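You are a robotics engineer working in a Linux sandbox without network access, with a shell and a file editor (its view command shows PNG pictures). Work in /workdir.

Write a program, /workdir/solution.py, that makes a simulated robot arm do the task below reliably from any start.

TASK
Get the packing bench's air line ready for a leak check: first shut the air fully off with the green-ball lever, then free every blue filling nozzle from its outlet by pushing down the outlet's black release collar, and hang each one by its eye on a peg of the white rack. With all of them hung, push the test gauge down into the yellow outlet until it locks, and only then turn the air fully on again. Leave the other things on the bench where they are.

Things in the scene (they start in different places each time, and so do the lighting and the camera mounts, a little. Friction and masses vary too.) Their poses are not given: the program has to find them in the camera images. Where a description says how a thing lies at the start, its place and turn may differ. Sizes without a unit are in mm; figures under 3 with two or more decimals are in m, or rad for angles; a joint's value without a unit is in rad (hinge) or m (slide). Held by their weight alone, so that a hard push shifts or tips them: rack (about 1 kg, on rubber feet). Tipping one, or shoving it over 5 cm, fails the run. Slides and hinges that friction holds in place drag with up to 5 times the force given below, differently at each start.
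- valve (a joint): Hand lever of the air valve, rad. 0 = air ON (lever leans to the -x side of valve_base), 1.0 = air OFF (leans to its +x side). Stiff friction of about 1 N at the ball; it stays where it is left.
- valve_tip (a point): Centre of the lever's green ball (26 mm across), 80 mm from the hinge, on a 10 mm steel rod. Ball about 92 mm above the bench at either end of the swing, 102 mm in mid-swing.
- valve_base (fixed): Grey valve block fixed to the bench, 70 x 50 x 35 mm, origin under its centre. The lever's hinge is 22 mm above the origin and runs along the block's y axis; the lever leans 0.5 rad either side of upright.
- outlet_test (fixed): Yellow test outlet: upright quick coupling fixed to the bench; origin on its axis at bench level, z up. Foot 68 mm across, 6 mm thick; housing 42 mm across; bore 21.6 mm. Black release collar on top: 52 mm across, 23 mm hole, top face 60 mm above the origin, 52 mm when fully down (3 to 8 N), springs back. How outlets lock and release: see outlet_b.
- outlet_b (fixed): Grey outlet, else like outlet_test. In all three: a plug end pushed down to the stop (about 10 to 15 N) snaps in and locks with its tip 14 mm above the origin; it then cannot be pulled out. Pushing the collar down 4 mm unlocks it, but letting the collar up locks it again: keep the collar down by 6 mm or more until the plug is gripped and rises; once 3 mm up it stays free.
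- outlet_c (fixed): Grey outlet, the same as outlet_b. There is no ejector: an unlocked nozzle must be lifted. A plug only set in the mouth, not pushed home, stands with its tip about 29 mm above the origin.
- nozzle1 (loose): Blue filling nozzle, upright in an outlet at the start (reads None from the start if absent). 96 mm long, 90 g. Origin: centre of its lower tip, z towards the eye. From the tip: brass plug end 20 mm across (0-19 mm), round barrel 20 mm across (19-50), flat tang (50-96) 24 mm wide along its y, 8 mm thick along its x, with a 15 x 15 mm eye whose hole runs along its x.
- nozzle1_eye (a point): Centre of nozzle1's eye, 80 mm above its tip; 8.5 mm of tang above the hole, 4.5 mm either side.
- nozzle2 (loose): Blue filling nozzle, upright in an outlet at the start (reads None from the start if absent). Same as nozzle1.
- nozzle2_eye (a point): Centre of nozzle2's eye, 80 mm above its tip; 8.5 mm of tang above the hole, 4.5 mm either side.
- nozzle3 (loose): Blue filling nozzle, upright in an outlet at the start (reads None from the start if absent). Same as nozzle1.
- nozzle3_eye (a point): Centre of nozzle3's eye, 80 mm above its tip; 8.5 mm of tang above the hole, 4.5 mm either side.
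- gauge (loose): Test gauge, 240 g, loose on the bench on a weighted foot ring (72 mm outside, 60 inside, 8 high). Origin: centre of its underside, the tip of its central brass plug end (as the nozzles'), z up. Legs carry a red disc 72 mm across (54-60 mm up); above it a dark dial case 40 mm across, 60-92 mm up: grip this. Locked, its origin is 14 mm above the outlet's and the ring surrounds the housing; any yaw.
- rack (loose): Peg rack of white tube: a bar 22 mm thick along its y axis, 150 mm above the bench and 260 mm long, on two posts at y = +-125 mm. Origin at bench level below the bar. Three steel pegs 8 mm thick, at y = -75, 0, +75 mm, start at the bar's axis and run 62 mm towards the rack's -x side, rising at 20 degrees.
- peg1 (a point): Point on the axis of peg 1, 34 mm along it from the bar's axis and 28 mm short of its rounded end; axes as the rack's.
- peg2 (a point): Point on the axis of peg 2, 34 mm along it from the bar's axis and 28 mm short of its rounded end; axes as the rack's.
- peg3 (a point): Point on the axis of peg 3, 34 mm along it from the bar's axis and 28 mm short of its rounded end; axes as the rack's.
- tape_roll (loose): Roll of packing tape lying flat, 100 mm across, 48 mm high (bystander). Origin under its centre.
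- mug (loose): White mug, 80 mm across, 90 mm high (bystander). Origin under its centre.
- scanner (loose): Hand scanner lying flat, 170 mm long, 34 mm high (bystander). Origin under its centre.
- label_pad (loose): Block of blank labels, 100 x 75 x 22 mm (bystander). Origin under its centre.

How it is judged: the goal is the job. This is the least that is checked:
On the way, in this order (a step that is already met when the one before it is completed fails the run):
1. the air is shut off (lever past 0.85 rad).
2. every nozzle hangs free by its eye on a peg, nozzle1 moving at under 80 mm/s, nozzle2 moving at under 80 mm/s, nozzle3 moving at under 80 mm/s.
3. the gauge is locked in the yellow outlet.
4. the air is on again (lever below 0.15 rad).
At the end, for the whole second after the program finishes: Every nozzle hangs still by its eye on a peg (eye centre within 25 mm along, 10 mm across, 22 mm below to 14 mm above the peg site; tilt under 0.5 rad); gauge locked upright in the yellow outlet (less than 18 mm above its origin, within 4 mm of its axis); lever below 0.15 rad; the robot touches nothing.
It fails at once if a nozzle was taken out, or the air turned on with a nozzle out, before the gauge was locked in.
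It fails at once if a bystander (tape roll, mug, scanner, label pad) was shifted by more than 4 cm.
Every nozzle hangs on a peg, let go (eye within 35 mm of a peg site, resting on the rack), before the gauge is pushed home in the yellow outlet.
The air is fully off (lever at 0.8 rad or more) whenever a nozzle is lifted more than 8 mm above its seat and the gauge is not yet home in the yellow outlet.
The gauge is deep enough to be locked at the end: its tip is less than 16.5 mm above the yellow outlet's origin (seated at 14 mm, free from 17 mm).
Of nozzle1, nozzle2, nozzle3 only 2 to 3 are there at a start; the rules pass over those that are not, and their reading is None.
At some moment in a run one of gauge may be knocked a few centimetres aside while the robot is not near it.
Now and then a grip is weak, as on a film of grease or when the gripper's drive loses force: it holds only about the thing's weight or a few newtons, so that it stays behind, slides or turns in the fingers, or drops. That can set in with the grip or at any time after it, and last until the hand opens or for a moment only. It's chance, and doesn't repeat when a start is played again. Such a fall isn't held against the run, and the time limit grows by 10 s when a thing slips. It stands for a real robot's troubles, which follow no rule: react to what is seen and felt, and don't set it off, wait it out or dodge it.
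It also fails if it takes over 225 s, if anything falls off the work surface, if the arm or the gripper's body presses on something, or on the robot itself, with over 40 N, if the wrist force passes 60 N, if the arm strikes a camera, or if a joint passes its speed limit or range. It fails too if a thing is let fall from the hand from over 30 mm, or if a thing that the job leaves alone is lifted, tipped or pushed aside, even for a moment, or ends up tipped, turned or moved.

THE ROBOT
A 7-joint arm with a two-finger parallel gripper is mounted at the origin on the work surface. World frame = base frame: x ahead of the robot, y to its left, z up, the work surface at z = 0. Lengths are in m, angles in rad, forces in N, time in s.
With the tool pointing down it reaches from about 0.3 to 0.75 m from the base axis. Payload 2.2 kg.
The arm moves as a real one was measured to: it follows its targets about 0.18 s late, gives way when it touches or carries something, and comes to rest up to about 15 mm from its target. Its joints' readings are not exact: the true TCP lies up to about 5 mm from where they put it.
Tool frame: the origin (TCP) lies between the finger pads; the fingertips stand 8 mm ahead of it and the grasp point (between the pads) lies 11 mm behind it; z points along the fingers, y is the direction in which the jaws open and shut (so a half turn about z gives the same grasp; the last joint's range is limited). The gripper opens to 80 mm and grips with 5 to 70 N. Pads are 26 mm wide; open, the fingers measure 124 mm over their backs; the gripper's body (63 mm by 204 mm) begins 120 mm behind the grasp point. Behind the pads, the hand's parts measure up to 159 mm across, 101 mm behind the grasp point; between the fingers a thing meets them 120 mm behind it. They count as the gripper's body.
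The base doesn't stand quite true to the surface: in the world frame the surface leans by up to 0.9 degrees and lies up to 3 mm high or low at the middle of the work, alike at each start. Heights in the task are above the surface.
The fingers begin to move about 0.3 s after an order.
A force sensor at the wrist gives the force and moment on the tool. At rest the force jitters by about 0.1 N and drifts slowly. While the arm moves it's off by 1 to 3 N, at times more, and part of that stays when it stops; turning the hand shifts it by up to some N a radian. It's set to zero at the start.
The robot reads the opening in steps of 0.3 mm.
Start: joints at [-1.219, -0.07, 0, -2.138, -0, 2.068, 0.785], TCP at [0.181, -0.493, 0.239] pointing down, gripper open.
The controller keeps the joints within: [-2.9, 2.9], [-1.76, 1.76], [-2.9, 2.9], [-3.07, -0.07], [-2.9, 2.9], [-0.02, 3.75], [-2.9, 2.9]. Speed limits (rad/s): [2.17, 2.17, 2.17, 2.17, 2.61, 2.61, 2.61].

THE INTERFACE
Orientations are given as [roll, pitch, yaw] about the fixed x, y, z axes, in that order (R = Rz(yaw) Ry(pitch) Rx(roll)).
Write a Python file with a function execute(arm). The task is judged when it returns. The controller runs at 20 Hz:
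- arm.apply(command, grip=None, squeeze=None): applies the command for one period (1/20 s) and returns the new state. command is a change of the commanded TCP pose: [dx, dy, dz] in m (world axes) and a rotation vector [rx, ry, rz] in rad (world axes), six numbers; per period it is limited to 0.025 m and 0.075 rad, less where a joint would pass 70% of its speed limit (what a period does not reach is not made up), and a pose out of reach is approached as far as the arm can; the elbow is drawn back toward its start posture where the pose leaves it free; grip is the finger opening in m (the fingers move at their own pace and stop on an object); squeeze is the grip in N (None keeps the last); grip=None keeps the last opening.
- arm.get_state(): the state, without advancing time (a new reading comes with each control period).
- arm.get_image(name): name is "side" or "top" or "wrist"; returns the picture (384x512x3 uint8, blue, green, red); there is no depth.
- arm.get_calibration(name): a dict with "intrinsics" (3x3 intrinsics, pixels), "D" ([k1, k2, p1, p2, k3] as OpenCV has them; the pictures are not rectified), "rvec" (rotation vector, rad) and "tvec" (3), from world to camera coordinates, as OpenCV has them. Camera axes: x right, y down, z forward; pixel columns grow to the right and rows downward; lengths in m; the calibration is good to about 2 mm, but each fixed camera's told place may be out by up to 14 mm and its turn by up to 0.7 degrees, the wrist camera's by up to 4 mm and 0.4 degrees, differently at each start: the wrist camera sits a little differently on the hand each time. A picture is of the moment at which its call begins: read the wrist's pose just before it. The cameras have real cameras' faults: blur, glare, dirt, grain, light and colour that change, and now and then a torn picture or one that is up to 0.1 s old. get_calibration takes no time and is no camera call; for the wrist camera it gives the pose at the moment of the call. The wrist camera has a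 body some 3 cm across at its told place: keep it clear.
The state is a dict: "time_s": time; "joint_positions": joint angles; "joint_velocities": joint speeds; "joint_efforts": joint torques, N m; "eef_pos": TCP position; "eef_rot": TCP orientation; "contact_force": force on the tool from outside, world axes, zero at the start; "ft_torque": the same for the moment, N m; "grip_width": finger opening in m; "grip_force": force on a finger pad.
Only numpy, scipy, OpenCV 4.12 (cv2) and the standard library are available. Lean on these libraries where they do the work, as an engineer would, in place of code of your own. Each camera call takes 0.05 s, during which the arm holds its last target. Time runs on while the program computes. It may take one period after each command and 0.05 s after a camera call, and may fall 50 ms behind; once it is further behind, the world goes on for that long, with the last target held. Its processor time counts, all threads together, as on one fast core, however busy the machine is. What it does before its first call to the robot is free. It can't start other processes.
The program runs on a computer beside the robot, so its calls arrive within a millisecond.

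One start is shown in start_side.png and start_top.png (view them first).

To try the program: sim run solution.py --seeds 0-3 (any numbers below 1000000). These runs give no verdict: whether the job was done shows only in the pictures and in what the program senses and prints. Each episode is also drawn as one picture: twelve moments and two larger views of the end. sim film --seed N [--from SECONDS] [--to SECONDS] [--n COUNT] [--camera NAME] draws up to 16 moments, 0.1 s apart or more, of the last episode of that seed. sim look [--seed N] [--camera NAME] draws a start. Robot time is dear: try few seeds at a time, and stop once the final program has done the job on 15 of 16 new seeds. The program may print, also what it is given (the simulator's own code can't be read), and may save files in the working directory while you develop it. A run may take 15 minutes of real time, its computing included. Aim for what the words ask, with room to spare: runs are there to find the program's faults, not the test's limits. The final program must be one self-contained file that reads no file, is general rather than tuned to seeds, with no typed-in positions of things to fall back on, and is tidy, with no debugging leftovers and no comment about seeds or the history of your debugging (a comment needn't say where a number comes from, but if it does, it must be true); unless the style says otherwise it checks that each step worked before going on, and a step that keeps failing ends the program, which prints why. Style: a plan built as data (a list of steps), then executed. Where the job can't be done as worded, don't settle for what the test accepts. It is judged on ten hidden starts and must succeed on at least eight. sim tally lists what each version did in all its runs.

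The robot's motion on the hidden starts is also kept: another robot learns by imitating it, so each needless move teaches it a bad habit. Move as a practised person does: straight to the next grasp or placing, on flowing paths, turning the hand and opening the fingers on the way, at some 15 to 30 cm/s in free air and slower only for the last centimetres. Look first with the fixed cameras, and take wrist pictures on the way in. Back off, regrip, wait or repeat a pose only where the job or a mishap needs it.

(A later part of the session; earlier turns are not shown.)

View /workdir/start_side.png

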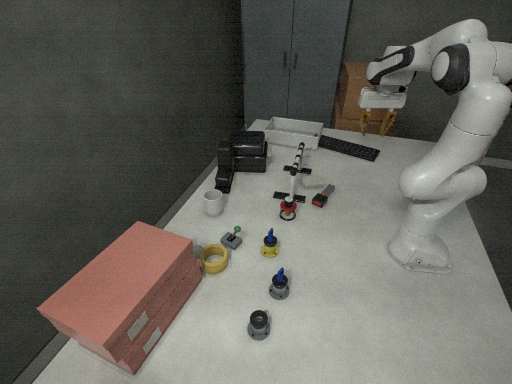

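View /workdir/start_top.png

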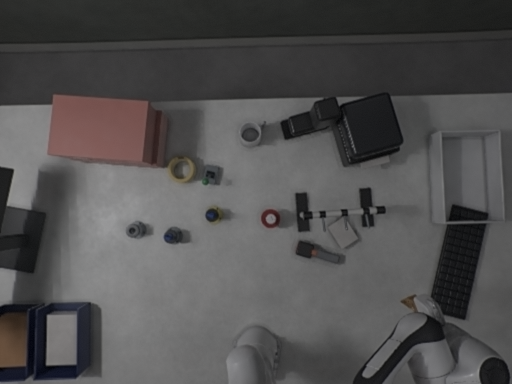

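```bash
cd /workdir/dev; python3 - <<'E'
from ed import *
between('a_vision.py',"GAUGE = [","FINGER = np",'''GAUGE = [(disc(35.5, 54, 60), RED), (disc(20, 60, 92), BLACK), (disc(17.8, 92, 92.5), WHITE)]
GAUGE_FOOT = [(disc(9, 3, 54), BRASS)] + [(box((30, 36), (-9, 9), (0, 8)) @ rot(EZ * k * np.pi / 6), BLACK)
                                          for k in range(12)]
TANG = [(box((-4, 4), ys, zs), BLUE) for ys, zs in (((-12, 12), (50, 72.5)), ((-12, 12), (87.5, 96)),
                                                    ((-12, -7.5), (72.5, 87.5)), ((7.5, 12), (72.5, 87.5)))]
BARREL = [(disc(10, 19, 50), BLUE), (disc(6.5, 11, 19), BRASS), (np.vstack([disc(10, 8, 11), disc(4, 0, 8)]), BRASS)]
SEATED_NOZZLE = [(disc(10, 60, 64), BLUE), (box((-4, 4), (-12, 12), (64, 110)), BLUE)]
''')
rep('a_vision.py',"(disc(34, 0, 6), colour), (disc(21, 6, 56), colour), (disc(26, 56.5, 60), BLACK)","(disc(33.8, 0, 6), colour), (disc(21, 6, 56), colour), (disc(25.7, 56.5, 60), BLACK)",
"def rack_shape():",'''def lying_frame(p):
    """Axes of a thing on its side; p[3:] are the heading of its z axis, its roll about it, and its pitch."""
    return rot(EZ * p[3]) @ rot(EY * (np.pi / 2 + p[5])) @ rot(EZ * p[4])


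def rack_shape():''',
"def camera_pose(",'''def best_fit(view, model, guesses, sigma, tries=2):
    """Fit from the few guesses that agree best with the view."""
    ranked = sorted(guesses, key=lambda guess: -Outline(view, model(guess)).support(5))
    return max((fit(view, model, guess, sigma) for guess in ranked[:tries]), key=lambda result: result[1])


def camera_pose(''',
"    def silhouette(self",'''    def colour_at(self, colour, points):
        return colour_features(self.sample(self.project(points)[None]))[colour][0]

    def patches(self, colour, height, known=()):
        """Centres, on a level plane, of the largest patches of a colour that the `known` parts don't explain."""
        amount = colour_features(cv2.GaussianBlur(self.image, (5, 5), 0))[colour]
        mask = (amount > 0.13) & (self.silhouette(self.blind + list(known), 4) == 0)
        _, _, stats, centres = cv2.connectedComponentsWithStats(np.uint8(mask))
        places = []
        for k in np.argsort(-stats[1:, cv2.CC_STAT_AREA])[:4] + 1:
            if stats[k, cv2.CC_STAT_AREA] > 100:
                ray = self.R @ np.r_[cv2.undistortPoints(centres[k][None, None], self.K, self.D)[0, 0], 1]
                places.append(self.centre + ray * (height - self.centre[2]) / ray[2])
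        return places

    def silhouette(self''')
rep('b_survey.py',"    return points[cell], score[cell]","    return points[cell] if score[cell] > 0.42 else None",
"def mug_under(",'''def find_yellow(top, score):
    """The yellow outlet is the peak that best has an outlet's outline; the tape roll is yellow too."""
    places, values = [], []
    for _ in range(3):
        place, value = peak(score, places)
        support = fit(top.view, standing(outlet_shape(YELLOW)), (*place, 0, 0), (0.01, 0.01, 0, 0), 0.01, (2, 2))[1]
        places.append(place)
        values.append(value * support ** 2)
    log('yellow', v=np.array(values) * 1000)
    return places[np.argmax(values)], max(values)


def clear_spot(top, near, allowed):
    """The place near `near`, among the `allowed` cells, where the bench looks emptiest."""
    dark = cv2.GaussianBlur(top.at("dark", 20), (0, 0), 1.0)
    busy = np.hypot(cv2.Sobel(dark, -1, 0, 1), cv2.Sobel(dark, -1, 1, 0)) + np.maximum(dark - 0.25, 0)
    busy = cv2.dilate(busy, np.uint8(ring_kernel(0, 62) > 0))
    return peak(np.where(allowed, -busy - 0.6 * np.linalg.norm(GRID - near[:2], axis=2), -np.inf))[0]


def mug_under(''')
between('c_motion.py',"def jacobians(","def gap(",'''def kinematics(joints):
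    """The TCP's pose, and the Jacobians of the TCP and of the flange."""
    frame, axes, origins = np.eye(4), [], []
    for (a, d, twist), q in zip(LINKS, joints):
        c, s, ca = np.cos(q), np.sin(q), 1 - abs(twist)
        frame = frame @ np.array([[c, -s, 0, a], [s * ca, c * ca, -twist, -d * twist],
                                  [s * twist, c * twist, ca, d * ca], [0, 0, 0, 1]])
        axes.append(frame[:3, 2])
        origins.append(frame[:3, 3])
    axes, origins = np.array(axes), np.array(origins)
    tcp, flange = (origins[-1] + reach * axes[-1] for reach in (TCP, FLANGE))
    return ((tcp, frame[:3, :3] @ rot(-EZ * np.pi / 4)),
            *(np.vstack([np.cross(axes, point - origins).T, axes.T]) for point in (tcp, flange)))


def bearing(vector):
    return np.arctan2(vector[1], vector[0])


def heading(pose):
    """The hand's yaw, counted so that equal headings need the same angle of the last joint."""
    middle = bearing(pose[0]) + np.pi / 4
    return middle + wrap(bearing(pose[1][:, 1]) + np.pi / 2 - middle, 2 * np.pi)


def reachable(pose):
    """Whether the arm, with its elbow up, reaches a pose with its joints clear of their limits."""
    azimuth = bearing(pose[0])
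    joints, moving = np.array([azimuth, 0.2, 0, -2.2, 0, 2.4, np.pi / 4 + azimuth - heading(pose)]), [0, 1, 3, 4, 5, 6]
    for _ in range(25):
        at, jacobian, _ = kinematics(joints)
        way = gap(pose, at)
        if norm(way) < 2 * MM:
            return bool(np.all((joints > JOINT_RANGE[0] + 0.08) & (joints < JOINT_RANGE[1] - 0.08)))
        change = np.linalg.lstsq(jacobian[:, moving], way, rcond=None)[0]
        joints[moving] += change / max(1, norm(change) / 0.4)
    return False


''')
rep('c_motion.py',"self.jacobian, self.flange = jacobians(","_, self.jacobian, self.flange = kinematics(",
"JOINT_SPEED = ","JOINT_RANGE = np.array([[-2.9, -1.76, -2.9, -3.07, -2.9, -0.02, -2.9], [2.9, 1.76, 2.9, -0.5, 2.9, 3.75, 2.9]])\nJOINT_SPEED = ",
"""                way = gap(goal, self.aim)
""","""                way, turn = gap(goal, self.aim), heading(goal) - heading(self.aim)
                if abs(turn) > 2.4:
                    way[3:] = EZ * turn     # the way round that the last joint allows
""",
"""        self.forces.append(self.state["contact_force"])
""","""        self.forces.append(self.state["contact_force"])
        if norm(self.force) > BUMP + (self.push_limit or 0):
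            self.relax()
            raise Failed("the hand ran into something")
""","MOVING_MASS = 4.5","MOVING_MASS = 4.5\nBUMP = 25                                  # N",
"""        self.trim = np.clip(self.trim * (1 - norm(ahead[:3])) + 1.2 * DT * error, -TRIM_LIMIT, TRIM_LIMIT)
""","""        trim = self.trim * (1 - norm(ahead[:3])) + 1.2 * DT * error
        self.trim = np.clip(trim, -TRIM_LIMIT, TRIM_LIMIT)
        if norm(self.force) < 4:
            # An error that stays in free air comes from commands that the controller cut short.
            self.sent = shifted(self.sent, self.trim - trim)
""",
"gap((self.path[2][0] + offset[:3], rot(offset[3:]) @ self.path[2][1]), self.sent)","gap(shifted(self.path[2], offset), self.sent)",
"self.sent = (self.sent[0] + change[:3], rot(change[3:]) @ self.sent[1])","self.sent = shifted(self.sent, change)",
"(self.aim[0] + share * way[:3], rot(share * way[3:]) @ self.aim[1]), share == 1","shifted(self.aim, share * way), share == 1",
"class Hand:",'''def shifted(pose, change):
    return pose[0] + change[:3], rot(change[3:]) @ pose[1]


def on_the_way(start, end, share, position):
    """A pose at `position`, turned that share of the way from one pose to another."""
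    yaws = heading(start), heading(end)
    level = [rot(-EZ * yaw) @ pose[1] for yaw, pose in zip(yaws, (start, end))]
    tilt = rot(share * rotvec(level[1] @ level[0].T))
    return position, rot(EZ * (yaws[0] + share * (yaws[1] - yaws[0]))) @ tilt @ level[0]


class Hand:''',
"    def close(self, squeeze):",'''    def press(self, goal, force):
        """Go slowly down to goal() until something holds the hand up with `force`; False if nothing does."""
        def stopped():
            return self.force[2] > force and norm(self.velocity) < 0.02
        self.zero_force()
        self.push_limit = force + 3
        return self.move(goal, SLOW, stopped) or self.hold(stopped, 1.2)

    def close(self, squeeze):''')
E
cat > d_job.py <<'E'


# ------------------------------------------------------------ wrist camera

class WristCamera:
    """The wrist camera, with its place on the hand corrected by where it sees the fingers."""

    def __init__(self, arm, hand):
        self.arm, self.hand, self.last = arm, hand, -np.inf
        self.calibration = arm.get_calibration("wrist")
        rotation, centre = camera_pose(self.calibration)
        rotation, centre = hand.R.T @ rotation, hand.R.T @ (centre - hand.p)
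        fingers = placed(finger_shape(hand.width), -centre, np.eye(3))
        fits = [fit(View(arm.get_image("wrist"), self.calibration, rotation, centre),
                    lambda p: placed(fingers, centre + p[:3], rot(p[3:])), np.zeros(6),
                    [2 * MM] * 3 + [0.003] * 3, 6 * MM, (5, 3, 2, 2)) for _ in range(2)]
        p, support = max(fits, key=lambda result: result[1])
        log('mount', p=p, q=support)
        if support < 0.4:
            raise Failed("the wrist camera does not show the fingers")
        self.R, self.centre = rot(-p[3:]) @ rotation, centre - rot(-p[3:]) @ p[:3]

    def due(self):
        return self.hand.time >= self.last + (0.29 if norm(self.hand.velocity) > 0.2 else 0.19)

    def look(self, held=()):
        """A view in the world frame; the fingers and the parts `held` in them hide what is behind."""
        hand = self.hand
        hand.read()
        self.last = hand.time
        blind = placed(finger_shape(hand.width) + list(held), hand.p, hand.R)
        return View(self.arm.get_image("wrist"), self.calibration, hand.R @ self.R,
                    hand.p + hand.R @ self.centre, blind)

    def in_hand(self, view):
        """The same picture as a view in the tool frame. The camera is on the side of the -y finger."""
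        view = copy(view)
        far, near = finger_shape(self.hand.width)
        view.R, view.centre, view.blind, view.backdrop = self.R, self.centre, [near], [far]
        return view


# ------------------------------------------------------ things being followed

FINGERTIP = 8 * MM                          # ahead of the TCP
EYE = EZ * 80 * MM                          # in the nozzle's frame


class Thing:
    """Something on the bench. Its pose starts x, y, z, yaw, and follows the wrist pictures."""

    def __init__(self, name, model, pose, sigma):
        self.name, self.model, self.pose, self.sigma = name, model, np.array(pose, float), sigma
        self.fits, self.doubt = deque(maxlen=3), 35 * MM

    @property
    def place(self):
        return self.pose[:3]

    def point(self, local):
        """World position of points given in the upright thing's frame, in mm."""
        return self.place + np.asarray(local) @ rot(-EZ * self.pose[3]) * MM

    def forget(self, doubt):
        self.fits.clear()
        self.doubt = doubt

    def first_guess(self, view):
        return self.pose

    def see(self, view, speed):
        guess = self.pose if self.fits else self.first_guess(view)
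        search = 0.1 * speed + (3 * MM if len(self.fits) > 1 else self.doubt)
        pose, support = fit(view, self.model, guess, self.sigma, search if search > 5 * MM else 0)
        seen = support > 0.45 and Outline(view, self.model(pose)).count > 70
        log(self.name, p=pose, q=support, seen=seen, speed=speed, model=self.model, view=view)
        if seen:
            self.fits.append(pose)
            self.pose = np.median(self.fits, axis=0) if len(self.fits) == 3 else pose.copy()
        return seen


class Valve(Thing):
    def __init__(self, ball_place):
        super().__init__("valve", valve_model, (*(ball_place - ball_centre(0)[:2] * MM), 0, 0, 0),
                         (0.01, 0.01, 0.002, 0.1, 0))
        self.turn_known = False

    def ball(self, angle=None):
        return self.point(ball_centre(self.pose[4] if angle is None else angle))

    def first_guess(self, view):
        """Find the ball, then try the block at every turn round it."""
        if self.turn_known:
            return self.pose
        centre = fit(view, standing([(ball((0, 0, 0), 13), GREEN)]), (*self.ball(), 0), (0.01, 0.01, 0, 0),
                     self.doubt + 0.015, (3,))[0][:3]
        poses = [np.r_[centre - rot(EZ * yaw) @ ball_centre(self.pose[4]) * MM, yaw, self.pose[4]]
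                 for yaw in np.arange(-15, 15) * np.pi / 15]
        return max(poses, key=lambda pose: Outline(view, standing(VALVE_BLOCK)(pose)).support(5))

    def read_lever(self, view):
        """The lever's angle: where on its arc the green is, refined against the block."""
        angles, patch = np.linspace(-0.1, 1.1, 25), ball((0, 0, 0), 11, 30)
        green = [view.colour_at("green", self.ball(angle) + patch).mean() for angle in angles]
        guess = np.r_[self.pose[:4], angles[np.argmax(green)]]
        pose, support = fit(view, valve_model, guess, (0.003, 0.003, 0.003, 0.02, 0.1))
        log('lever', p=pose, q=support, guess=guess[4], model=self.model, view=view)
        return float(np.clip((pose if support > 0.35 else guess)[4], 0, 1))


class Outlet(Thing):
    """The yaw in its pose is that of the nozzle's tang."""

    def __init__(self, place, yellow, loaded):
        super().__init__("yellow outlet" if yellow else "grey outlet", self.shape, (*place, 0, 0),
                         (0.01, 0.01, 0.002, 0.1))
        self.parts, self.loaded = outlet_shape(YELLOW if yellow else GREY), loaded
        self.raised = 0.0       # of a nozzle that has dropped back into the mouth
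        self.evidence = np.zeros(len(TANG_YAWS))

    def nozzle(self):
        return placed(SEATED_NOZZLE, EZ * self.raised, np.eye(3)) if self.loaded else []

    def shape(self, p):
        return standing(self.parts + self.nozzle())(p)

    def weigh_tang(self, view, place, weight=1.0):
        self.evidence += weight * tang_evidence(view, place + EZ * self.raised)
        turn = wrap(TANG_YAWS[np.argmax(self.evidence)] - self.pose[3], np.pi)
        if abs(turn) > 0.2:
            self.pose[3] += turn
            for pose in self.fits:
                pose[3] = self.pose[3]

    def glimpse(self, view, search):
        """Use a distant view for the tang's yaw only."""
        pose, support = fit(view, self.shape, self.pose, (0.01, 0.01, 0, 0), search, (2, 2))
        if support > 0.45:
            self.weigh_tang(view, pose[:3])

    def see(self, view, speed):
        seen = super().see(view, speed)
        if seen and self.loaded:
            self.weigh_tang(view, self.fits[-1][:3], 0.2 / (0.1 + speed))
        return seen

    def find_again(self, view):
        """Whether a nozzle that left the hand stands in this outlet; if so, note how."""
        if np.mean(view.colour_at("blue", self.point(np.outer(range(70, 110, 4), EZ))) > 0.06) < 0.55:
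            return False
        self.loaded, self.evidence = True, np.zeros(len(TANG_YAWS))
        supports = {}
        for self.raised in (0.0, 15 * MM):
            yaw = TANG_YAWS[np.argmax(tang_evidence(view, self.place + EZ * self.raised))]
            supports[self.raised, yaw] = fit(view, self.shape, np.r_[self.place, yaw], (0.002, 0.002, 0, 0.1))[1]
        self.raised, self.pose[3] = max(supports, key=supports.get)
        log('again', s=str(supports), p=self.pose, model=self.shape, view=view)
        return True


Kind = namedtuple("Kind", "name colour parts axis_height key_point grip_at opening squeeze widths weight")
# Sizes in mm. The key point is the one that must be brought to its goal; grip_at is used when it has fallen.
NOZZLE_KIND = Kind("nozzle", "blue", TANG + BARREL, 10, 80, 35, 44, 35, (15, 27), 0.9)
GAUGE_KIND = Kind("gauge", "red", GAUGE + GAUGE_FOOT, 36, 0, 79, 62, 60, (33, 44), 2.35)


class Fallen(Thing):
    """A nozzle or the gauge on its side. Its place is the point on its axis 57 mm from its tip."""

    MIDDLE = 57

    def __init__(self, kind, place):
        parts = placed(kind.parts, -EZ * self.MIDDLE * MM, np.eye(3))
        super().__init__(f"fallen {kind.name}", lambda p: placed(parts, p[:3], lying_frame(p)), (*place, 0, 0, 0),
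                         (0.01, 0.01, 0.002, 0.1, 0.1 * (kind is NOZZLE_KIND), 0.02))
        self.kind = kind

    def along(self, distance):
        return self.place + lying_frame(self.pose)[:, 2] * (distance - self.MIDDLE) * MM

    def locate(self, view):
        """Try every heading, then every roll; returns the support."""
        guesses = [np.r_[self.place, yaw, 0, 0] for yaw in np.arange(20) * np.pi / 10]
        self.pose, support = best_fit(view, self.model, guesses, self.sigma, 5)
        if self.kind is NOZZLE_KIND:
            guesses = [np.r_[self.pose[:4], roll, 0] for roll in (0, 0.5, -0.5, np.pi / 2)]
            self.pose, support = best_fit(view, self.model, guesses, self.sigma, 4)
        log('locate', p=self.pose, q=support, model=self.model, view=view)
        return support


class Held:
    """What is in the fingers: the place of its key point and its axes, in the tool frame."""

    def __init__(self, kind, parts, hand, point, axes):
        self.kind, self.parts = kind, placed(parts, -EZ * kind.key_point * MM, np.eye(3))
        # Closing has centred it between the jaws and squared it to them.
        self.axes = hand.R.T @ axes
        self.axes = Rotation.align_vectors([self.axes[:, 2] * (1, 0, 1)], [self.axes[:, 2]])[0].as_matrix() @ self.axes
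        self.pose = np.r_[hand.R.T @ (point - hand.p) * (1, 0, 1), 0, 0, 0]
        self.fits = deque([self.pose], 3)
        self.leeway, self.sigma = 0.0, (0.003, 0.001, 0.003, 0.003, 0.03, 0.003)

    def model(self, p):
        return placed(self.parts, p[:3], rot(p[3:]) @ self.axes)

    def see(self, view):
        """Fit it where it was, and where it would be if it had slid or turned in the fingers."""
        pose, support = fit(view, self.model, self.pose, self.sigma, reaches=(4, 2))
        if support < 0.7:
            slides = [self.pose - np.r_[self.axes[:, 2] * d * MM, 0, 0, 0] for d in range(-15, 41, 5) if d]
            turns = [np.r_[rot(EY * a) @ (self.pose[:3] + EZ * 0.02) - EZ * 0.02, self.pose[3:] + EY * a]
                     for a in (-0.3, -0.2, -0.1, 0.1, 0.2, 0.3)]
            other, other_support = best_fit(view, self.model, slides + turns, self.sigma)
            if other_support > support + 0.05:
                pose, support = other, other_support
        log('held', p=pose, q=support, nom=self.pose, model=self.model, view=view)
        if support > 0.5:
            self.fits.append(pose)
            middle = np.median(self.fits, axis=0)
            if len(self.fits) == 3 and norm((middle - self.pose)[:3]) > self.leeway:
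                self.pose, self.leeway = middle, 0.0
        return pose if support > 0.5 else self.pose

    def hand_pose(self, point, axes):
        """The hand's pose that brings the key point to `point` and the thing's axes to `axes`."""
        rotation = axes @ self.axes.T
        return point - rotation @ self.pose[:3], rotation


# ----------------------------------------------------------------- the job

OVER_RACK, OVER_THINGS = 0.195, 0.128       # heights that the lowest point of hand and load keeps
HANG_LEAN = np.radians(14)                  # brings the eye's hole nearly into line with the peg
PICK_LEAN = np.radians(40)                  # of the hand, towards the top end of a fallen thing
GAUGE_GRIP = 75 * MM                        # TCP above the gauge's underside
# The hand as boxes in the tool frame, in mm: centre, half size, and whether it widens with the opening.
HAND_BOXES = np.array([(0, 0, -4, 15, 15, 12, 1), (0, 0, -34, 15, 29, 18, 1), (0, 0, -82, 15, 39, 30, 1),
                       (0, 0, -122, 25, 80, 10, 0), (0, 0, -180, 32, 102, 49, 0), (67, -23, -185, 25, 25, 25, 0)])


class Lost(Failed):
    """The thing is no longer in the hand."""


class Job:
    """What the robot knows of the bench, and the steps of the job."""

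    def __init__(self, arm):
        self.hand = Hand(arm)
        self.top, side = BenchMap(fixed_view(arm, "top")), BenchMap(fixed_view(arm, "side"))
        self.camera = WristCamera(arm, self.hand)
        scores = combined_scores(self.top, side)
        found = {"green ball": peak(scores["ball"]), "gauge": peak(scores["gauge"]),
                 "yellow outlet": find_yellow(self.top, scores["yellow"]), "nozzles": peak(scores["nozzle"])}
        for name, (_, score) in found.items():
            if score < 0.08:
                raise Failed(f"the fixed cameras do not show the {name}")
        self.valve = Valve(found["green ball"][0])
        self.gauge = Thing("gauge", standing(GAUGE), (*found["gauge"][0], 0, 0), (0.01, 0.01, 0.003, 0))
        self.rack = Thing("rack", standing(RACK), find_rack(self.top), (0.01, 0.01, 0.005, 0.05))
        self.yellow, self.with_nozzles = Outlet(found["yellow outlet"][0], True, False), []
        for _ in range(3):
            place, score = peak(scores["nozzle"], [outlet.place for outlet in self.with_nozzles])
            if score >= 0.08:
                yellow = norm(place - self.yellow.place[:2]) < 0.04
                outlet = Outlet(place, yellow, True)
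                outlet.glimpse(self.top.view, 0.012)
                outlet.glimpse(side.view, 0.05)
                self.with_nozzles.append(outlet)
                self.yellow = outlet if yellow else self.yellow
        self.outlets = self.with_nozzles + [self.yellow] * (not self.yellow.loaded)
        mug = mug_under(self.top, self.rack.pose)
        self.mug = None if mug is None or norm((mug - self.gauge.place)[:2]) < 0.05 else self.in_rack_frame(mug)
        self.hung, self.touched = [], []
        self.held = self.lost_at = None

    # ---- room and routes

    def in_rack_frame(self, points):
        return (points - self.rack.place) @ rot(EZ * self.rack.pose[3]) / MM

    def near_rack(self, points, margin):
        x, y, _ = np.moveaxis(self.in_rack_frame(points), -1, 0)
        return (x > -62 - margin) & (x < 14 + margin) & (np.abs(y) < 140 + margin)

    def bench_height(self, place):
        """As felt at the nearest outlet, or else as seen at the valve."""
        return min(self.touched or [self.valve.place], key=lambda other: norm((other - place)[:2]))[2]

    def obstacles(self, without, hung):
        """The things that stand on the bench, as spheres: centres and radii."""
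        rack = [((0, y, 150), 14) for y in range(-130, 131, 20)]
        rack += [((0, y, z), 12) for y in (-125, 125) for z in range(20, 131, 22)]
        rack += [(peg_point(y, along), 5) for y in PEG_YS for along in range(18, 59, 10)]
        rack += [(peg_point(y, along) + EZ * z, 13) for y in hung for along in (20, 38) for z in (4, -18, -44, -70)]
        rack += [(self.mug * (1, 1, 0.6), 50)] if self.mug is not None else []
        spheres = {self.rack: rack, self.gauge: [((0, 0, 40), 40), ((0, 0, 78), 22)],
                   self.valve: [((0, 0, 15), 38), (ball_centre(self.valve.pose[4]) * 0.7, 10),
                                (ball_centre(self.valve.pose[4]), 13)]}
        for outlet in self.outlets:
            spheres[outlet] = [((0, 0, 32), 34)] + [((0, 0, 75), 13), ((0, 0, 98), 13)] * outlet.loaded
        kept = [(thing.point(c), r * MM) for thing, own in spheres.items() if thing not in without for c, r in own]
        return map(np.array, zip(*kept))

    def room(self, poses, opening, without, hung=None):
        """For each pose, the distance between the open hand and the nearest obstacle."""
        centres, radii = self.obstacles(without, self.hung if hung is None else hung)
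        places, rotations = map(np.array, zip(*poses))
        local = (centres - places[:, None]) @ rotations
        half = HAND_BOXES[:, 3:6] * MM + np.outer(HAND_BOXES[:, 6], EY) * opening / 2
        outside = np.maximum(np.abs(local[:, :, None] - HAND_BOXES[:, :3] * MM) - half, 0)
        return (np.linalg.norm(outside, axis=3) - radii[:, None]).min((1, 2))

    def roomy_turn(self, places, opening, wanted, without, leans=(0.0,)):
        """The hand's yaw and lean with room at all `places`: upright, and near the `wanted` yaw, if it can be."""
        yaws = bearing(places[0]) + np.arange(-1.6, 2.4, 0.1)
        options = [(yaw, lean) for lean in leans for yaw in yaws]
        room = np.min([self.room([(place, hand_down(*option)) for option in options], opening, without)
                       for place in places], axis=0)
        cost = [0.003 * abs(yaw - wanted) + 0.012 * abs(lean) for yaw, lean in options]
        for k in np.argsort(cost - np.minimum(room, 0.018)):
            if room[k] > 0 and all(reachable((place, hand_down(*options[k]))) for place in places):
                log('turn', o=str(options[k]), room=room[k])
                return options[k]
        raise Failed("there is no room for the hand")

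    def clear_place(self, near):
        reach = np.linalg.norm(GRID, axis=2)
        allowed = (reach > 0.38) & (reach < 0.58) & ~self.near_rack(np.dstack([GRID, reach * 0]), 85)
        allowed &= np.linalg.norm(GRID - self.gauge.place[:2], axis=2) > 0.1
        spot = np.r_[clear_spot(self.top, near, allowed), 0]
        return spot + EZ * self.bench_height(spot)

    def travel(self, goal, below=FINGERTIP, watch=None):
        """Move to goal(), keeping what hangs `below` the TCP above the rack wherever it is near."""
        start, shares = self.hand.aim, np.linspace(0, 1, 41)
        line = start[0] + np.outer(shares, goal()[0] - start[0])
        safe = self.rack.place[2] + OVER_RACK + below
        near = np.flatnonzero(self.near_rack(line, 55))
        for k in near[[0, -1]] if near.size else ():
            if line[k, 2] < safe - 3 * MM:
                via = on_the_way(start, goal(), shares[k], np.r_[line[k, :2], safe])
                self.hand.move(lambda: via, FAST, watch)
        self.hand.move(goal, FAST, watch)

    def rise(self, height, watch=None):
        up = (np.r_[self.hand.aim[0][:2], max(height, self.hand.aim[0][2])], self.hand.aim[1])
        self.hand.move(lambda: up, FAST, watch)

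    def withdraw(self, distance):
        """Back away along the fingers."""
        away = (self.hand.aim[0] - self.hand.aim[1][:, 2] * distance, self.hand.aim[1])
        self.hand.move(lambda: away, FAST * 0.85)

    # ---- looking and holding on the way

    def watching(self, thing, within=0.13):
        """A watch for Hand.move that keeps the pose of `thing` up to date."""
        def watch():
            if self.camera.due() and norm((thing.place - self.hand.p)[:2]) < within:
                thing.see(self.camera.look(), norm(self.hand.velocity))
        return watch

    def make_sure_of(self, thing, goal, watch, fits=2):
        if not self.hand.hold(lambda: len(thing.fits) >= fits, 1.5, goal, watch):
            raise Failed(f"the wrist camera does not show the {thing.name}")

    def come_down(self, thing, at, heights, watch):
        """Come down through the three `heights`, passing the second only once `thing` is seen and in line."""
        hand = self.hand
        self.travel(at(heights[0]), watch=watch)
        hand.move(at(heights[1]), BRISK, watch)
        self.make_sure_of(thing, at(heights[1]), watch)
        hand.hold(lambda: norm(np.cross(hand.aim[0] - hand.p, hand.R[:, 2])) < 8 * MM, 1.0, at(heights[1]), watch)
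        hand.move(at(heights[2]), BRISK * 0.7, watch)

    def grip(self, kind):
        if not kind.widths[0] < self.hand.close(kind.squeeze) / MM < kind.widths[1]:
            raise Failed(f"the fingers missed the {kind.name}")
        self.hand.relax()
        self.hand.load = kind.weight

    def still_held(self):
        if self.hand.width < (self.held.kind.widths[0] - 3) * MM:
            raise Lost(f"the {self.held.kind.name} slipped out of the fingers")

    def look_past_load(self):
        """A picture that also brings the load's pose in the fingers up to date."""
        view = self.camera.look(self.held.model(self.held.pose))
        return view, self.held.see(self.camera.in_hand(view))

    def let_go(self, opening):
        self.hand.open(opening * MM)
        self.held = None

    # ---- the lever

    def throw_lever(self, angle):
        hand, valve = self.hand, self.valve
        opening, see_valve = 46 * MM, self.watching(valve)
        valve.forget(8 * MM if valve.turn_known else 35 * MM)
        surveyed, wanted = valve.ball(), heading(hand.aim) if valve.turn_known else 0.0
        yaw, _ = self.roomy_turn([valve.ball(a) for a in (0, 0.5, 1)], opening, wanted, [valve])

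        def at_ball(above, lever=None):
            return lambda: (valve.ball(lever) + EZ * (above - 5) * MM, hand_down(yaw))

        def watch():
            see_valve()
            if len(valve.fits) > 1 and not valve.turn_known:
                # The first thing seen from close by also shows how far out the survey is.
                valve.turn_known = True
                for thing in (self.gauge, self.rack, *self.outlets):
                    thing.pose[:2] += np.clip((valve.ball() - surveyed)[:2], -0.025, 0.025)

        hand.fingers(opening)
        self.come_down(valve, at_ball, (70, 35, 0), watch)
        hand.settle(15 * MM, at_ball(0))
        if not 19 * MM < hand.close(15) < 30 * MM:
            raise Failed("the fingers missed the ball")
        hand.zero_force()
        for lever in np.linspace(valve.pose[4], angle + (0.1 if angle > 0.5 else -0.1), 7)[1:]:
            if hand.move(at_ball(0, lever), 0.1, lambda: norm(hand.force) > 18 or hand.width < 15 * MM):
                break
        else:
            hand.hold(lambda: norm(hand.velocity) < 0.01 or norm(hand.force) > 14, 1.0)
        hand.relax()
        hand.open(opening)
        valve.pose[4] = valve.read_lever(self.camera.look())
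        if abs(valve.pose[4] - angle) > 0.09:
            raise Failed(f"the lever stands at {valve.pose[4]:.2f} rad")
        valve.pose[4] = angle
        self.rise(valve.place[2] + 0.15)

    # ---- the nozzles

    def take_nozzle(self, outlet):
        found = outlet if self.lost_at is None else self.search(NOZZLE_KIND, outlet)
        if found is outlet:
            self.free_nozzle(outlet)
        elif found is self.rack:
            self.hung.append(self.next_peg()[0])
        else:
            self.pick_up(found)
            self.rise(0.2, self.still_held)

    def free_nozzle(self, outlet):
        """Push the collar down with the fingertips, grip the tang by its edges, and lift."""
        hand = self.hand
        outlet.forget(20 * MM)
        outlet.pose[2] = self.bench_height(outlet.place)
        middle = (bearing(outlet.place) + self.rack.pose[3]) / 2
        outlet.pose[3] = middle + wrap(outlet.pose[3] - middle, np.pi)

        def tips_at(height):
            return lambda: (outlet.place + EZ * (height * MM + FINGERTIP), hand_down(outlet.pose[3]))

        hand.fingers(38 * MM)
        extra = outlet.raised / MM
        self.come_down(outlet, tips_at, (150 + extra, 124 + extra, 70), self.watching(outlet))
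        pressed = hand.press(tips_at(34), 10)
        log('pressed', z=hand.p[2] - FINGERTIP - outlet.place[2], f=hand.force)
        if not pressed or abs(hand.p[2] - FINGERTIP - outlet.place[2] - 52 * MM) > 10 * MM:
            raise Failed("the fingertips did not push the collar home")
        self.grip(NOZZLE_KIND)
        outlet.pose[2] = hand.p[2] - FINGERTIP - 52 * MM
        self.touched.append(outlet.place.copy())
        # The pads give a little, so that less of the tang's width shows.
        parts = [(points * (1, TANG_SHOWS, 1), colour) for points, colour in TANG] + BARREL
        held = Held(NOZZLE_KIND, parts, hand, outlet.point((0, 0, 94 + extra)), rot(EZ * heading(hand.aim)))
        held.leeway = 3.5 * MM
        out = (hand.p + EZ * 0.06, hand.R)
        if hand.move(lambda: out, BRISK, lambda: hand.force[2] < -14):
            raise Failed("the nozzle is still locked")
        self.held, outlet.loaded = held, False
        self.rise(outlet.place[2] + OVER_THINGS + 46 * MM, self.still_held)

    def free_pegs(self):
        """The pegs under which neither the gauge nor the mug is in a nozzle's way."""
        below = [(self.in_rack_frame(self.gauge.place), 20)] + ([] if self.mug is None else [(self.mug, 40)])
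        return [y for y in PEG_YS
                if all(np.hypot(at[0] - np.clip(at[0], -92, -12), at[1] - y) > radius + 18 for at, radius in below)]

    def next_peg(self):
        """The peg for the next nozzle, and how far from the bar it goes. Too few pegs are shared."""
        pegs = sorted(self.free_pegs(), key=lambda y: (self.hung.count(y), -y * self.side_of_outlets()))
        if not pegs:
            raise Failed("no peg has room under it")
        return pegs[0], 51 if pegs[0] in self.hung else 34 if len(pegs) >= len(self.with_nozzles) else 30

    def side_of_outlets(self):
        return np.sign(self.in_rack_frame(self.yellow.place)[1])

    def hangs_on(self, peg, view):
        tops = self.rack.point([peg_point(peg, along) + (0, y, 14) for along in range(14, 58, 3) for y in (-7, 0, 7)])
        blue = view.colour_at("blue", tops).reshape(-1, 3).mean(1).max()
        log('hung', blue=blue, view=view)
        return blue > 0.06

    def hang_nozzle(self):
        hand, rack, held = self.hand, self.rack, self.held
        if held is None:
            return      # it stayed on the peg when it left the fingers
        rack.forget(8 * MM if self.hung else 25 * MM)
        peg, depth = self.next_peg()
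        # Gripped across, the nozzle leans further so that the hand leans less.
        lean = HANG_LEAN if held.axes[2, 2] < -0.9 else np.radians(24)

        def eye_at(along, above=0):
            return lambda: held.hand_pose(rack.point(peg_point(peg, along) + EZ * above),
                                          rot(EZ * rack.pose[3]) @ rot(EY * lean))

        def watch():
            self.still_held()
            if self.camera.due():
                view, _ = self.look_past_load()
                if norm(hand.p - eye_at(84)()[0]) < 0.11:
                    rack.see(view, norm(hand.velocity))

        entry = eye_at(115, 18)
        line = np.linspace(hand.aim[0], entry()[0], 40)
        if self.near_rack(line, 32).any() and abs(self.in_rack_frame(line[0])[1]) > 150:
            corner = np.r_[rack.point((-108, np.sign(self.in_rack_frame(line[0])[1]) * 178, 0))[:2], line[-1, 2]]
            share = norm(corner - line[0]) / (norm(corner - line[0]) + norm(line[-1] - corner))
            via = on_the_way(hand.aim, entry(), share, corner)
            hand.move(lambda: via, FAST, watch)
        hand.move(entry, FAST, watch)
        hand.move(eye_at(80), BRISK * 0.7, watch)
        self.make_sure_of(rack, eye_at(80), watch, 3)
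        hand.settle(4 * MM, eye_at(80), watch)
        hand.zero_force()
        outwards = rot(EZ * rack.pose[3]) @ PEG_AXIS

        def blocked():
            self.still_held()
            if (hand.p - eye_at(68)()[0]) @ outwards > 0:
                watch()
            return hand.force @ outwards > 2.5

        on = not hand.move(eye_at(depth), SLOW, blocked) and hand.settle(4 * MM, eye_at(depth, -2.5), blocked)
        # A nozzle that missed the peg has been stopped by it, or pushed aside in the fingers.
        if not on or norm((self.look_past_load()[1] - held.pose)[:3]) > 8 * MM:
            hand.relax()
            hand.move(eye_at(95), SLOW, self.still_held)
            raise Failed("the eye did not go onto the peg")
        self.let_go(42)
        self.withdraw(0.08)
        if not any(self.hangs_on(peg, self.camera.look()) for _ in range(2)):
            raise Lost("the nozzle is not on the peg")
        self.hung.append(peg)

    # ---- the gauge

    def gauge_in_the_way(self):
        """Whether the gauge must be moved first: it takes up pegs, or would be shut in by the nozzles."""
        grips = [(self.gauge.place + EZ * GAUGE_GRIP, hand_down(yaw)) for yaw in np.arange(0, np.pi, 0.15)]
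        shut_in = self.room(grips, 62 * MM, [self.gauge], PEG_YS).max() < 8 * MM
        return self.near_rack(self.gauge.place, 75) and (shut_in or len(self.free_pegs()) < len(self.with_nozzles))

    def grip_gauge(self, wanted, leans=(0.0,)):
        hand, gauge = self.hand, self.gauge
        gauge.forget(60 * MM)
        opening, surveyed = GAUGE_KIND.opening * MM, gauge.place.copy()
        yaw, lean = self.roomy_turn([surveyed + EZ * GAUGE_GRIP], opening, wanted, [gauge, self.yellow], leans)

        def at(back):
            grip_height, rotation = GAUGE_GRIP + 6 * MM * abs(np.sin(lean)), hand_down(yaw, lean)
            return lambda: (gauge.place + EZ * grip_height - rotation[:, 2] * back * MM, rotation)

        see_gauge = self.watching(gauge, 0.16)

        def watch():
            see_gauge()
            if len(gauge.fits) > 1 and norm((gauge.place - surveyed)[:2]) > 0.015:
                if self.room([at(0)()], opening, [gauge, self.yellow])[0] < 3 * MM:
                    raise Failed("the gauge has moved to where this grip has no room")

        hand.fingers(opening)
        try:
            self.come_down(gauge, at, (85 + 90 * abs(lean), 45 + 30 * abs(lean), 0), watch)
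        except Failed:
            self.lost_at = None if gauge.fits else gauge.place.copy()
            raise
        hand.settle(12 * MM, at(0), watch)
        self.grip(GAUGE_KIND)
        self.held = Held(GAUGE_KIND, GAUGE, hand, gauge.place, rot(EZ * yaw))
        self.held.sigma = (0.003, 0.002, 0.003, 0, 0.01, 0)

    def stand_gauge_down(self):
        """Stand the gauge, held with a leaning hand or not, on a clear place."""
        hand, held = self.hand, self.held
        spot = self.clear_place(hand.p)
        lean = np.arctan2(held.axes[0, 2], -held.axes[2, 2]) * -1
        yaw, _ = self.roomy_turn([spot + EZ * GAUGE_GRIP, spot + EZ * 0.2], 62 * MM, heading(hand.aim),
                                 [self.gauge], [lean])
        self.put_down(spot, rot(EZ * yaw))
        self.gauge.pose[:3] = spot

    def move_gauge(self):
        """Draw the gauge out from the rack with a leaning hand, and stand it clear."""
        hand = self.hand
        if not self.find_gauge() and self.gauge_in_the_way():
            self.grip_gauge(self.rack.pose[3], (0.0, -0.35, 0.35, -0.5, 0.5, -0.62, 0.62, -0.74))
            back = -hand.R[:, 2]
            out = on_the_way(hand.aim, (hand.p, hand_down(heading(hand.aim))), 0.5,
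                             hand.p + back * (1, 1, 0) * 0.1 / max(norm(back[:2]), 0.3) + EZ * 0.036)
            hand.move(lambda: out, BRISK * 0.7, self.still_held)
            self.stand_gauge_down()

    def find_gauge(self):
        """Find the gauge if it was lost; True if it had fallen over and has been stood up."""
        found = self.gauge if self.lost_at is None else self.search(GAUGE_KIND)
        if found is not self.gauge:
            self.pick_up(found)
            self.stand_gauge_down()
        return found is not self.gauge

    def take_gauge(self):
        self.find_gauge()
        here, way = heading(self.hand.aim), bearing(self.yellow.place - self.gauge.place)
        self.grip_gauge(here + wrap(way - here, 2 * np.pi) / 3, (0.0, -0.3, 0.3))

    def plug_in_gauge(self):
        hand, outlet, held = self.hand, self.yellow, self.held
        outlet.forget(20 * MM)
        outlet.pose[2], outlet.sigma = self.bench_height(outlet.place), (0.01, 0.01, 0, 0)
        way = (outlet.place - hand.p) * (1, 1, 0)
        here, lean = heading(hand.aim), -np.arctan2(held.axes[0, 2], -held.axes[2, 2])
        turn = wrap(bearing(way) - here, 2 * np.pi)
        # The camera sees past the gauge best when it is on the leading side.
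        yaw, _ = self.roomy_turn([outlet.place + EZ * (GAUGE_GRIP + 14 * MM)], 56 * MM,
                                 here + turn - np.clip(turn, -0.7, 0.7), [self.gauge, outlet], [lean])
        ahead = rot(EZ * (yaw + np.clip(wrap(bearing(way) - yaw, 2 * np.pi), -1.2, 1.2))) @ EX

        def tip_at(height, short=0):
            return lambda: held.hand_pose(outlet.place + (EZ * height - ahead * short) * MM, rot(EZ * yaw))

        def watch():
            self.still_held()
            if self.camera.due():
                view, _ = self.look_past_load()
                view.blind += placed(GAUGE_FOOT, hand.p + hand.R @ held.pose[:3], hand.R @ held.axes)
                if norm((outlet.place - hand.p)[:2]) < 0.13:
                    outlet.see(view, norm(hand.velocity))

        def tip(pose):
            return (hand.p + hand.R @ pose[:3] - outlet.place) / MM

        if norm(tip(held.pose)[:2]) > 8 or tip(held.pose)[2] > 40:
            self.rise(outlet.place[2] + self.gauge_carry_height(tip_at(0)()[0]) + GAUGE_GRIP, self.still_held)
            self.travel(tip_at(self.gauge_carry_height(tip_at(0)()[0]) / MM, 80), GAUGE_GRIP, watch)
            hand.move(tip_at(76, 45), BRISK * 0.7, watch)
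            self.make_sure_of(outlet, tip_at(76, 55), watch)
            hand.move(tip_at(71), BRISK * 0.7, watch)
            hand.hold(lambda: norm(tip(held.pose)[:2]) < 5, 1.0, tip_at(69), self.still_held)
        pressed = hand.press(tip_at(-16), 20)
        self.still_held()
        depth = tip(self.look_past_load()[1])
        log('home', tip=depth, f=hand.force)
        hand.relax()
        if not pressed or depth[2] > 22:
            raise Failed("the gauge did not lock")
        self.let_go(56)
        self.gauge.pose[:3] = outlet.point((0, 0, 14))
        self.withdraw(0.055)

    def gauge_carry_height(self, goal):
        """Low over the outlets, unless the way passes the lever."""
        line = np.linspace(self.hand.aim[0], goal, 30)
        return OVER_THINGS if np.linalg.norm((line - self.valve.ball())[:, :2], axis=1).min() < 0.085 else 0.085

    # ---- after a mishap

    def recover(self, lost):
        """After a failed step: note where a thing was lost, and get an empty hand clear."""
        hand = self.hand
        hand.relax()
        if lost:
            self.held, self.lost_at = None, hand.p.copy()
        if self.held is None:
            hand.open(np.clip(hand.width + 8 * MM, 44 * MM, 80 * MM))
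            height = 0.21 if self.near_rack(hand.p, 40) else 0.16
            self.withdraw(max(height - hand.p[2], 0) / max(-hand.R[2, 2], 0.5))

    def search(self, kind, outlet=None):
        """Look down round the place of a loss; returns the thing that the lost one is, or is in or on."""
        hand, lost_at = self.hand, self.lost_at
        hand.fingers(80 * MM)
        if outlet and norm((outlet.place - hand.p)[:2]) < 0.04 and outlet.find_again(self.camera.look()):
            self.lost_at = None
            return outlet
        yaw = bearing(lost_at)
        for offset in ((-0.04, 0), (-0.16, 0), (-0.04, -0.16), (-0.04, 0.16)):
            above = lost_at * (1, 1, 0) + rot(EZ * yaw) @ (*offset, 0)
            above = above * max(1, 0.33 / norm(above)) + EZ * 0.25
            self.travel(lambda: (above, hand_down(yaw)))
            hand.settle(4 * MM)
            view = self.camera.look()
            found = self.spot_nozzle(view, outlet) if outlet else self.spot_gauge(view)
            if found:
                self.lost_at = None
                return found
        raise Failed(f"the {kind.name} is nowhere to be seen")

    def spot_fallen(self, kind, view, known=()):
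        """The likeliest fallen thing of a kind in a view, and its support."""
        height = self.bench_height(self.hand.p) + kind.axis_height * MM
        things = [Fallen(kind, place) for place in view.patches(kind.colour, height, known)]
        return max(((thing, thing.locate(view)) for thing in things), key=lambda pair: pair[1], default=(None, 0))

    def spot_nozzle(self, view, outlet):
        if outlet.find_again(view):
            return outlet
        known = [part for other in self.outlets for part in standing(other.nozzle())(other.pose)]
        known += standing([(box((-55, -8), (y - 13, y + 13), (70, 178)), BLUE) for y in self.hung])(self.rack.pose)
        fallen, support = self.spot_fallen(NOZZLE_KIND, view, known)
        if support > 0.55:
            return fallen
        peg = self.next_peg()[0]
        return self.rack if peg not in self.hung and self.hangs_on(peg, view) else None

    def spot_gauge(self, view):
        fallen, best = self.spot_fallen(GAUGE_KIND, view)
        found, bench = fallen, self.bench_height(self.hand.p)
        for height in (0, 0.025, 0.05):
            for place in view.patches("red", bench + height + 0.06):
                pose, support = fit(view, self.gauge.model, (*place[:2], bench + height, 0), self.gauge.sigma, 0.025)
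                log('upright', p=pose, q=support, model=self.gauge.model, view=view)
                if support > max(best, 0.6):
                    found, best, self.gauge.pose = self.gauge, support, pose
        return found if best > 0.5 else None

    def pick_up(self, thing):
        """Grip a fallen thing with the hand leaning towards its top end, so that it can be brought upright.

        Where that has no room or is out of reach, or the nozzle's eye faces sideways, it is first laid
        down afresh.
        """
        kind, opening = thing.kind, thing.kind.opening * MM
        without = [self.gauge] if kind is GAUGE_KIND else []
        on_edge = abs(wrap(thing.pose[4], np.pi)) > 0.8
        ways = [self.fallen_grip(thing, PICK_LEAN, back)() for back in (0, 150)]
        if on_edge or self.room(ways, opening, without).min() < 8 * MM or not all(map(reachable, ways)):
            if self.room([self.fallen_grip(thing, 0, 0)()], opening, without)[0] < -3 * MM:
                raise Failed(f"the {thing.name} lies where the hand has no room")
            self.grip_fallen(thing, 0)
            spot = self.clear_place(thing.place) + EZ * kind.axis_height * MM
            # Tilted well off its edge, the tang falls flat.
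            thing.pose = np.r_[spot, bearing(spot), thing.pose[4] - 0.6 * on_edge, 0]
            self.put_down(thing.along(kind.key_point), lying_frame(thing.pose))
            self.lost_at = spot
            thing = self.search(kind, self.outlets[0] if kind is NOZZLE_KIND else None)
            if not isinstance(thing, Fallen) or abs(wrap(thing.pose[4], np.pi)) > 0.8:
                raise Lost(f"the {kind.name} did not come to lie as meant")
        self.grip_fallen(thing, PICK_LEAN)

    def fallen_grip(self, thing, lean, back):
        """Goal `back` mm short of the grip on a fallen thing."""
        def goal():
            middle, period = bearing(thing.place) + np.pi / 4, 2 * np.pi if lean else np.pi
            rotation = hand_down(middle + np.clip(wrap(thing.pose[3] - middle, period), -2.7, 2.7), lean)
            if thing.kind is GAUGE_KIND:
                return thing.along(thing.kind.grip_at) - rotation[:, 2] * back * MM, rotation
            # The fingertips' lower corners come down to the bench.
            tips = thing.along(thing.kind.grip_at - 15 * np.sin(lean)) + EZ * (13 * np.sin(lean) - 10) * MM
            return tips - rotation[:, 2] * (FINGERTIP + back * MM), rotation
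        return goal

    def grip_fallen(self, thing, lean):
        hand, kind = self.hand, thing.kind
        thing.forget(12 * MM)
        self.lost_at = thing.place.copy()
        hand.fingers(kind.opening * MM)
        self.come_down(thing, lambda back: self.fallen_grip(thing, lean, back), (190, 70, 15),
                       self.watching(thing, 0.16))
        hand.settle(4 * MM, self.fallen_grip(thing, lean, 15))
        if kind is NOZZLE_KIND:
            hand.press(self.fallen_grip(thing, lean, -12), 2.5)
            hand.relax()
        else:
            hand.move(self.fallen_grip(thing, lean, 0), SLOW)
            hand.settle(5 * MM)
        self.grip(kind)
        thing.pose[4] = wrap(thing.pose[4], np.pi)
        self.held = Held(kind, kind.parts, hand, thing.along(kind.key_point), lying_frame(thing.pose))
        self.held.sigma, self.lost_at = (0.003, 0.001, 0.003, 0.02, 0.02, 0.02), None

    def put_down(self, point, axes):
        """Carry the load over everything, set it down with its key point at `point`, and let go."""
        hand, held = self.hand, self.held

        def above(height):
            return lambda: held.hand_pose(point + EZ * height, axes)

        self.rise(OVER_THINGS + GAUGE_GRIP, self.still_held)
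        self.travel(above(OVER_THINGS + 0.01), GAUGE_GRIP, self.still_held)
        hand.move(above(0.025), BRISK, self.still_held)
        hand.settle(0.012)
        touched = hand.press(above(-0.03), held.kind.weight + 2.5)
        self.still_held()
        hand.relax()
        if not touched:
            raise Failed("the bench was not felt")
        self.let_go(held.kind.opening)
        self.withdraw(0.11)


TANG_SHOWS = 0.93

# ---------------------------------------------------------------- the plan

Step = namedtuple("Step", "name action arguments carries_on")     # carries_on: with what the step before took
ATTEMPTS = 4


def make_plan(job):
    plan = [Step("shut the air off", job.throw_lever, (1.0,), False)]
    if job.gauge_in_the_way():
        plan.append(Step("move the gauge clear of the rack", job.move_gauge, (), False))
    for outlet in sorted(job.with_nozzles, key=lambda outlet: norm(outlet.place - job.valve.place)):
        plan += [Step(f"take the nozzle of the {outlet.name}", job.take_nozzle, (outlet,), False),
                 Step("hang the nozzle", job.hang_nozzle, (), True)]
    return plan + [Step("take the gauge", job.take_gauge, (), False),
                   Step("push the gauge home", job.plug_in_gauge, (), True),
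                   Step("turn the air on", job.throw_lever, (0.0,), False)]


def run(job, plan):
    """Do the steps in order. A failed one is tried again, after taking again what was lost in it."""
    index, failures = 0, [0] * len(plan)
    while index < len(plan):
        step = plan[index]
        print(f"{job.hand.time:5.1f} s  {step.name}")
        try:
            step.action(*step.arguments)
            index += 1
        except Failed as error:
            print(f"{job.hand.time:5.1f} s    failed: {error}")
            failures[index] += 1
            job.recover(isinstance(error, Lost))
            if failures[index] == ATTEMPTS:
                raise Failed(f"'{step.name}' failed {ATTEMPTS} times; the last time, {error}")
            if step.carries_on and job.held is None:
                index -= 1
    job.hand.settle(8 * MM)


def execute(arm):
    try:
        job = Job(arm)
        run(job, make_plan(job))
        print(f"{job.hand.time:5.1f} s  done")
    except Failed as error:
        print(f"stopped: {error}")
E
cat a_vision.py b_survey.py c_motion.py d_job.py > lib.py
cat > t_plan.py <<'E'
from u import *
import lib as S
from lib import *
out=[]
S.log=lambda n,**k: out.append((n,k.get('v',k.get('o')),k.get('room'))) if n in('yellow','turn') else None
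class A:
    def __init__(s,d): s.d=d;s.k=0
    def get_state(s): return s.d['s']
    def get_image(s,n): s.k+=1;return s.d[n][1][s.k%len(s.d[n][1])]
    def get_calibration(s,n): return s.d[n][0]
if __name__=='__main__':
  for sd in range(30):
    out.clear();j=Job(A(load('still',sd)));v=j.valve
    t=j.roomy_turn([v.ball(a) for a in (0,.5,1)],.046,0,[v]);r=out[-1][2]
    w=j.gauge_in_the_way()
    try: g=j.roomy_turn([j.gauge.place+EZ*.075],.062,0,[j.gauge],(0.0, -0.35, 0.35, -0.5, 0.5, -0.62, 0.62, -0.74));rg=out[-1][2]
    except Failed: g=rg=np.nan
    print(sd,np.round(out[0][1]),len(j.with_nozzles),'valve %.1f %.3f'%(t[0],r),'gauge',np.round(j.in_rack_frame(j.gauge.place)[:2]),bool(w),np.array(g),'%.3f'%rg,j.free_pegs(),j.mug,j.clear_place(j.gauge.place)[:2] if w else '')
E
python3 t_plan.py
cat > t_held.py <<'E'
from u import *
import lib as S
from lib import *
S.log=lambda *a,**k:None
for sh in (.88,.93,.98):
  for sd in (2,3):
    St,I,LG=load('r',sd);R=[]
    for e in LG:
      if e['name']=='held':
        n,st,c,im=I[e['img']];v=View(im,c,*e['cam']);v.backdrop=e['bd']
        parts=placed([(p*(1,sh,1),c) for p,c in TANG]+BARREL,-EYE,np.eye(3));m=lambda p:placed(parts,p[:3],rot(p[3:])@hand_down(0))
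        p,q=fit(v,m,np.r_[e['nom'][:3],0,0,0],(0.003, 0.001, 0.003, 0.003, 0.03, 0.003),reaches=(4,2));R.append(np.r_[p*1e3,q])
    print(sh,sd,np.mean(R,0),np.std(R,0))
E
python3 t_held.py
```

```text
0 [374.  33.  34.] 2 valve 0.0 0.071 gauge [-62. 356.] False [-0.0125  0.    ] 0.089 [75, 0, -75] None 
1 [497.  19.  86.] 2 valve 0.0 0.040 gauge [-129.   54.] False [-0.0073  0.    ] 0.042 [75, 0, -75] None 
2 [448.  61.   6.] 2 valve 0.0 0.048 gauge [ 32. 288.] False [-0.0132  0.    ] 0.065 [75, 0, -75] None 
3 [600.  71.  45.] 2 valve -0.0 0.074 gauge [-81. 254.] False [-0.0003  0.    ] 0.077 [75, 0, -75] None 
4 [610.  43.  37.] 3 valve 0.0 0.019 gauge [-92.  26.] True [-0.1526  0.    ] 0.016 [75, -75] None [0.384 0.008]
5 [463.  24.  19.] 3 valve -0.0 0.060 gauge [-83. 224.] False [0.0366 0.    ] 0.048 [75, 0, -75] None 
6 [544.  69.  30.] 3 valve 0.0 0.053 gauge [-220.  149.] False [-0.0189  0.    ] 0.059 [75, 0, -75] None 
7 [407.  72.  61.] 2 valve 0.0 0.025 gauge [-204.   46.] False [0.0224 0.    ] 0.053 [75, -75] [ 8.  8. 88.] 
8 [490.  44.  40.] 3 valve 0.0 0.050 gauge [-38. 371.] False [0.0444 0.    ] 0.066 [75, 0, -75] None 
9 [348.  23.  20.] 3 valve 0.0 0.025 gauge [-197.   69.] False [-0.04  0.  ] 0.078 [75, 0, -75] None 
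10 [452.  15.  23.] 2 valve -0.0 0.072 gauge [-224.  135.] False [-0.0191  0.    ] 0.112 [75, 0, -75] None 
11 [363.  33.  12.] 3 valve -0.0 0.040 gauge [ 53. 398.] False [-0.0353  0.    ] 0.040 [75, 0, -75] None 
12 [484.  54.  11.] 3 valve -0.0 0.024 gauge [-156.  356.] False [-0.067  0.   ] 0.020 [75, 0, -75] None 
13 [496.  68.  17.] 2 valve -0.0 0.025 gauge [-145.  157.] False [-0.0268  0.    ] 0.058 [75, 0, -75] None 
14 [358.  32.  16.] 2 valve -0.0 0.018 gauge [-27.  31.] True [ 0.136 -0.74 ] 0.021 [75, -75] None [ 0.396 -0.048]
15 [434.  67.  18.] 2 valve -0.0 0.056 gauge [-25. 228.] False [-0.1988  0.    ] 0.021 [75, 0, -75] None 
16 [412.  62.  11.] 2 valve 0.0 0.032 gauge [-19. 238.] False [-0.0496  0.    ] 0.025 [75, 0, -75] None 
17 [409.  34.  25.] 2 valve 0.0 0.056 gauge [-185.   50.] False [0.0214 0.    ] 0.071 [75, 0, -75] None 
18 [427.  22.  17.] 2 valve 0.0 0.034 gauge [-43. 226.] False [0.0349 0.    ] 0.020 [75, 0, -75] None 
19 [382.  21.  16.] 2 valve -0.7 0.021 gauge [-234.   85.] False [0.047 0.   ] 0.106 [75, 0, -75] None 
20 [495.  13.  24.] 2 valve -1.0 0.018 gauge [-191.  104.] False [-0.0463  0.    ] 0.076 [75, 0, -75] None 
21 [406.  23.  16.] 3 valve -0.0 0.021 gauge [ 50. 327.] False [0.0388 0.    ] 0.037 [75, 0, -75] None 
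22 [468.  65.  14.] 3 valve 0.0 0.154 gauge [ -2. 358.] False [-0.0176  0.    ] 0.121 [75, 0, -75] None 
23 [400.  32.  13.] 2 valve 0.0 0.040 gauge [-32. 260.] False [0.0404 0.    ] 0.044 [75, 0, -75] None 
24 [334.  48.  17.] 3 valve -0.0 0.054 gauge [-37. 277.] False [0.0041 0.    ] 0.056 [75, 0, -75] None 
25 [359.  51.  88.] 2 valve -0.0 0.042 gauge [-106.  435.] False [-0.0147  0.    ] 0.056 [75, 0, -75] None 
26 [487.  68.   7.] 3 valve -0.0 0.117 gauge [-71. 435.] False [-0.0026  0.    ] 0.075 [75, 0, -75] None 
27 [405.  41.  26.] 2 valve -0.0 0.053 gauge [-60. 183.] False [0.024 0.   ] 0.025 [75, 0, -75] None 
28 [391.  61.  29.] 2 valve 0.0 0.038 gauge [-39. 305.] False [-0.0238  0.    ] 0.077 [75, 0, -75] None 
29 [415. 113.  41.] 3 valve -0.0 0.032 gauge [ 49. 222.] False [0.0448 0.    ] 0.028 [75, 0, -75] None 
0.88 2 [ -1.6664  -0.0168 -33.7696  -0.6504   3.5975   0.2323   0.7397] [0.2917 0.1118 0.3863 0.303  3.4179 0.0455 0.0373]
0.88 3 [ -2.287   -0.2902 -34.1436  -0.1868   9.1344   0.1306   0.9008] [0.2501 0.0808 0.6747 0.4233 3.0837 0.1321 0.0447]
0.93 2 [ -2.4199   0.0079 -32.3312  -1.7083   9.8075   0.2879   0.7293] [0.283  0.0655 0.2958 0.1112 2.6805 0.0524 0.0416]
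0.93 3 [ -3.0414  -0.2925 -32.6199  -0.9816  15.4816   0.1291   0.8757] [0.312  0.1379 0.5476 0.3935 4.1428 0.1033 0.0612]
0.98 2 [ -1.5078  -0.0067 -34.0613  -0.6777   2.5356   0.2881   0.6137] [0.2868 0.1058 0.4238 0.2096 3.2845 0.0565 0.0389]
0.98 3 [ -3.1561  -0.3215 -31.4399  -1.8165  12.6131   0.1359   0.706 ] [ 0.4085  0.2155  0.5632  0.7466 10.8626  0.1148  0.1272]
```

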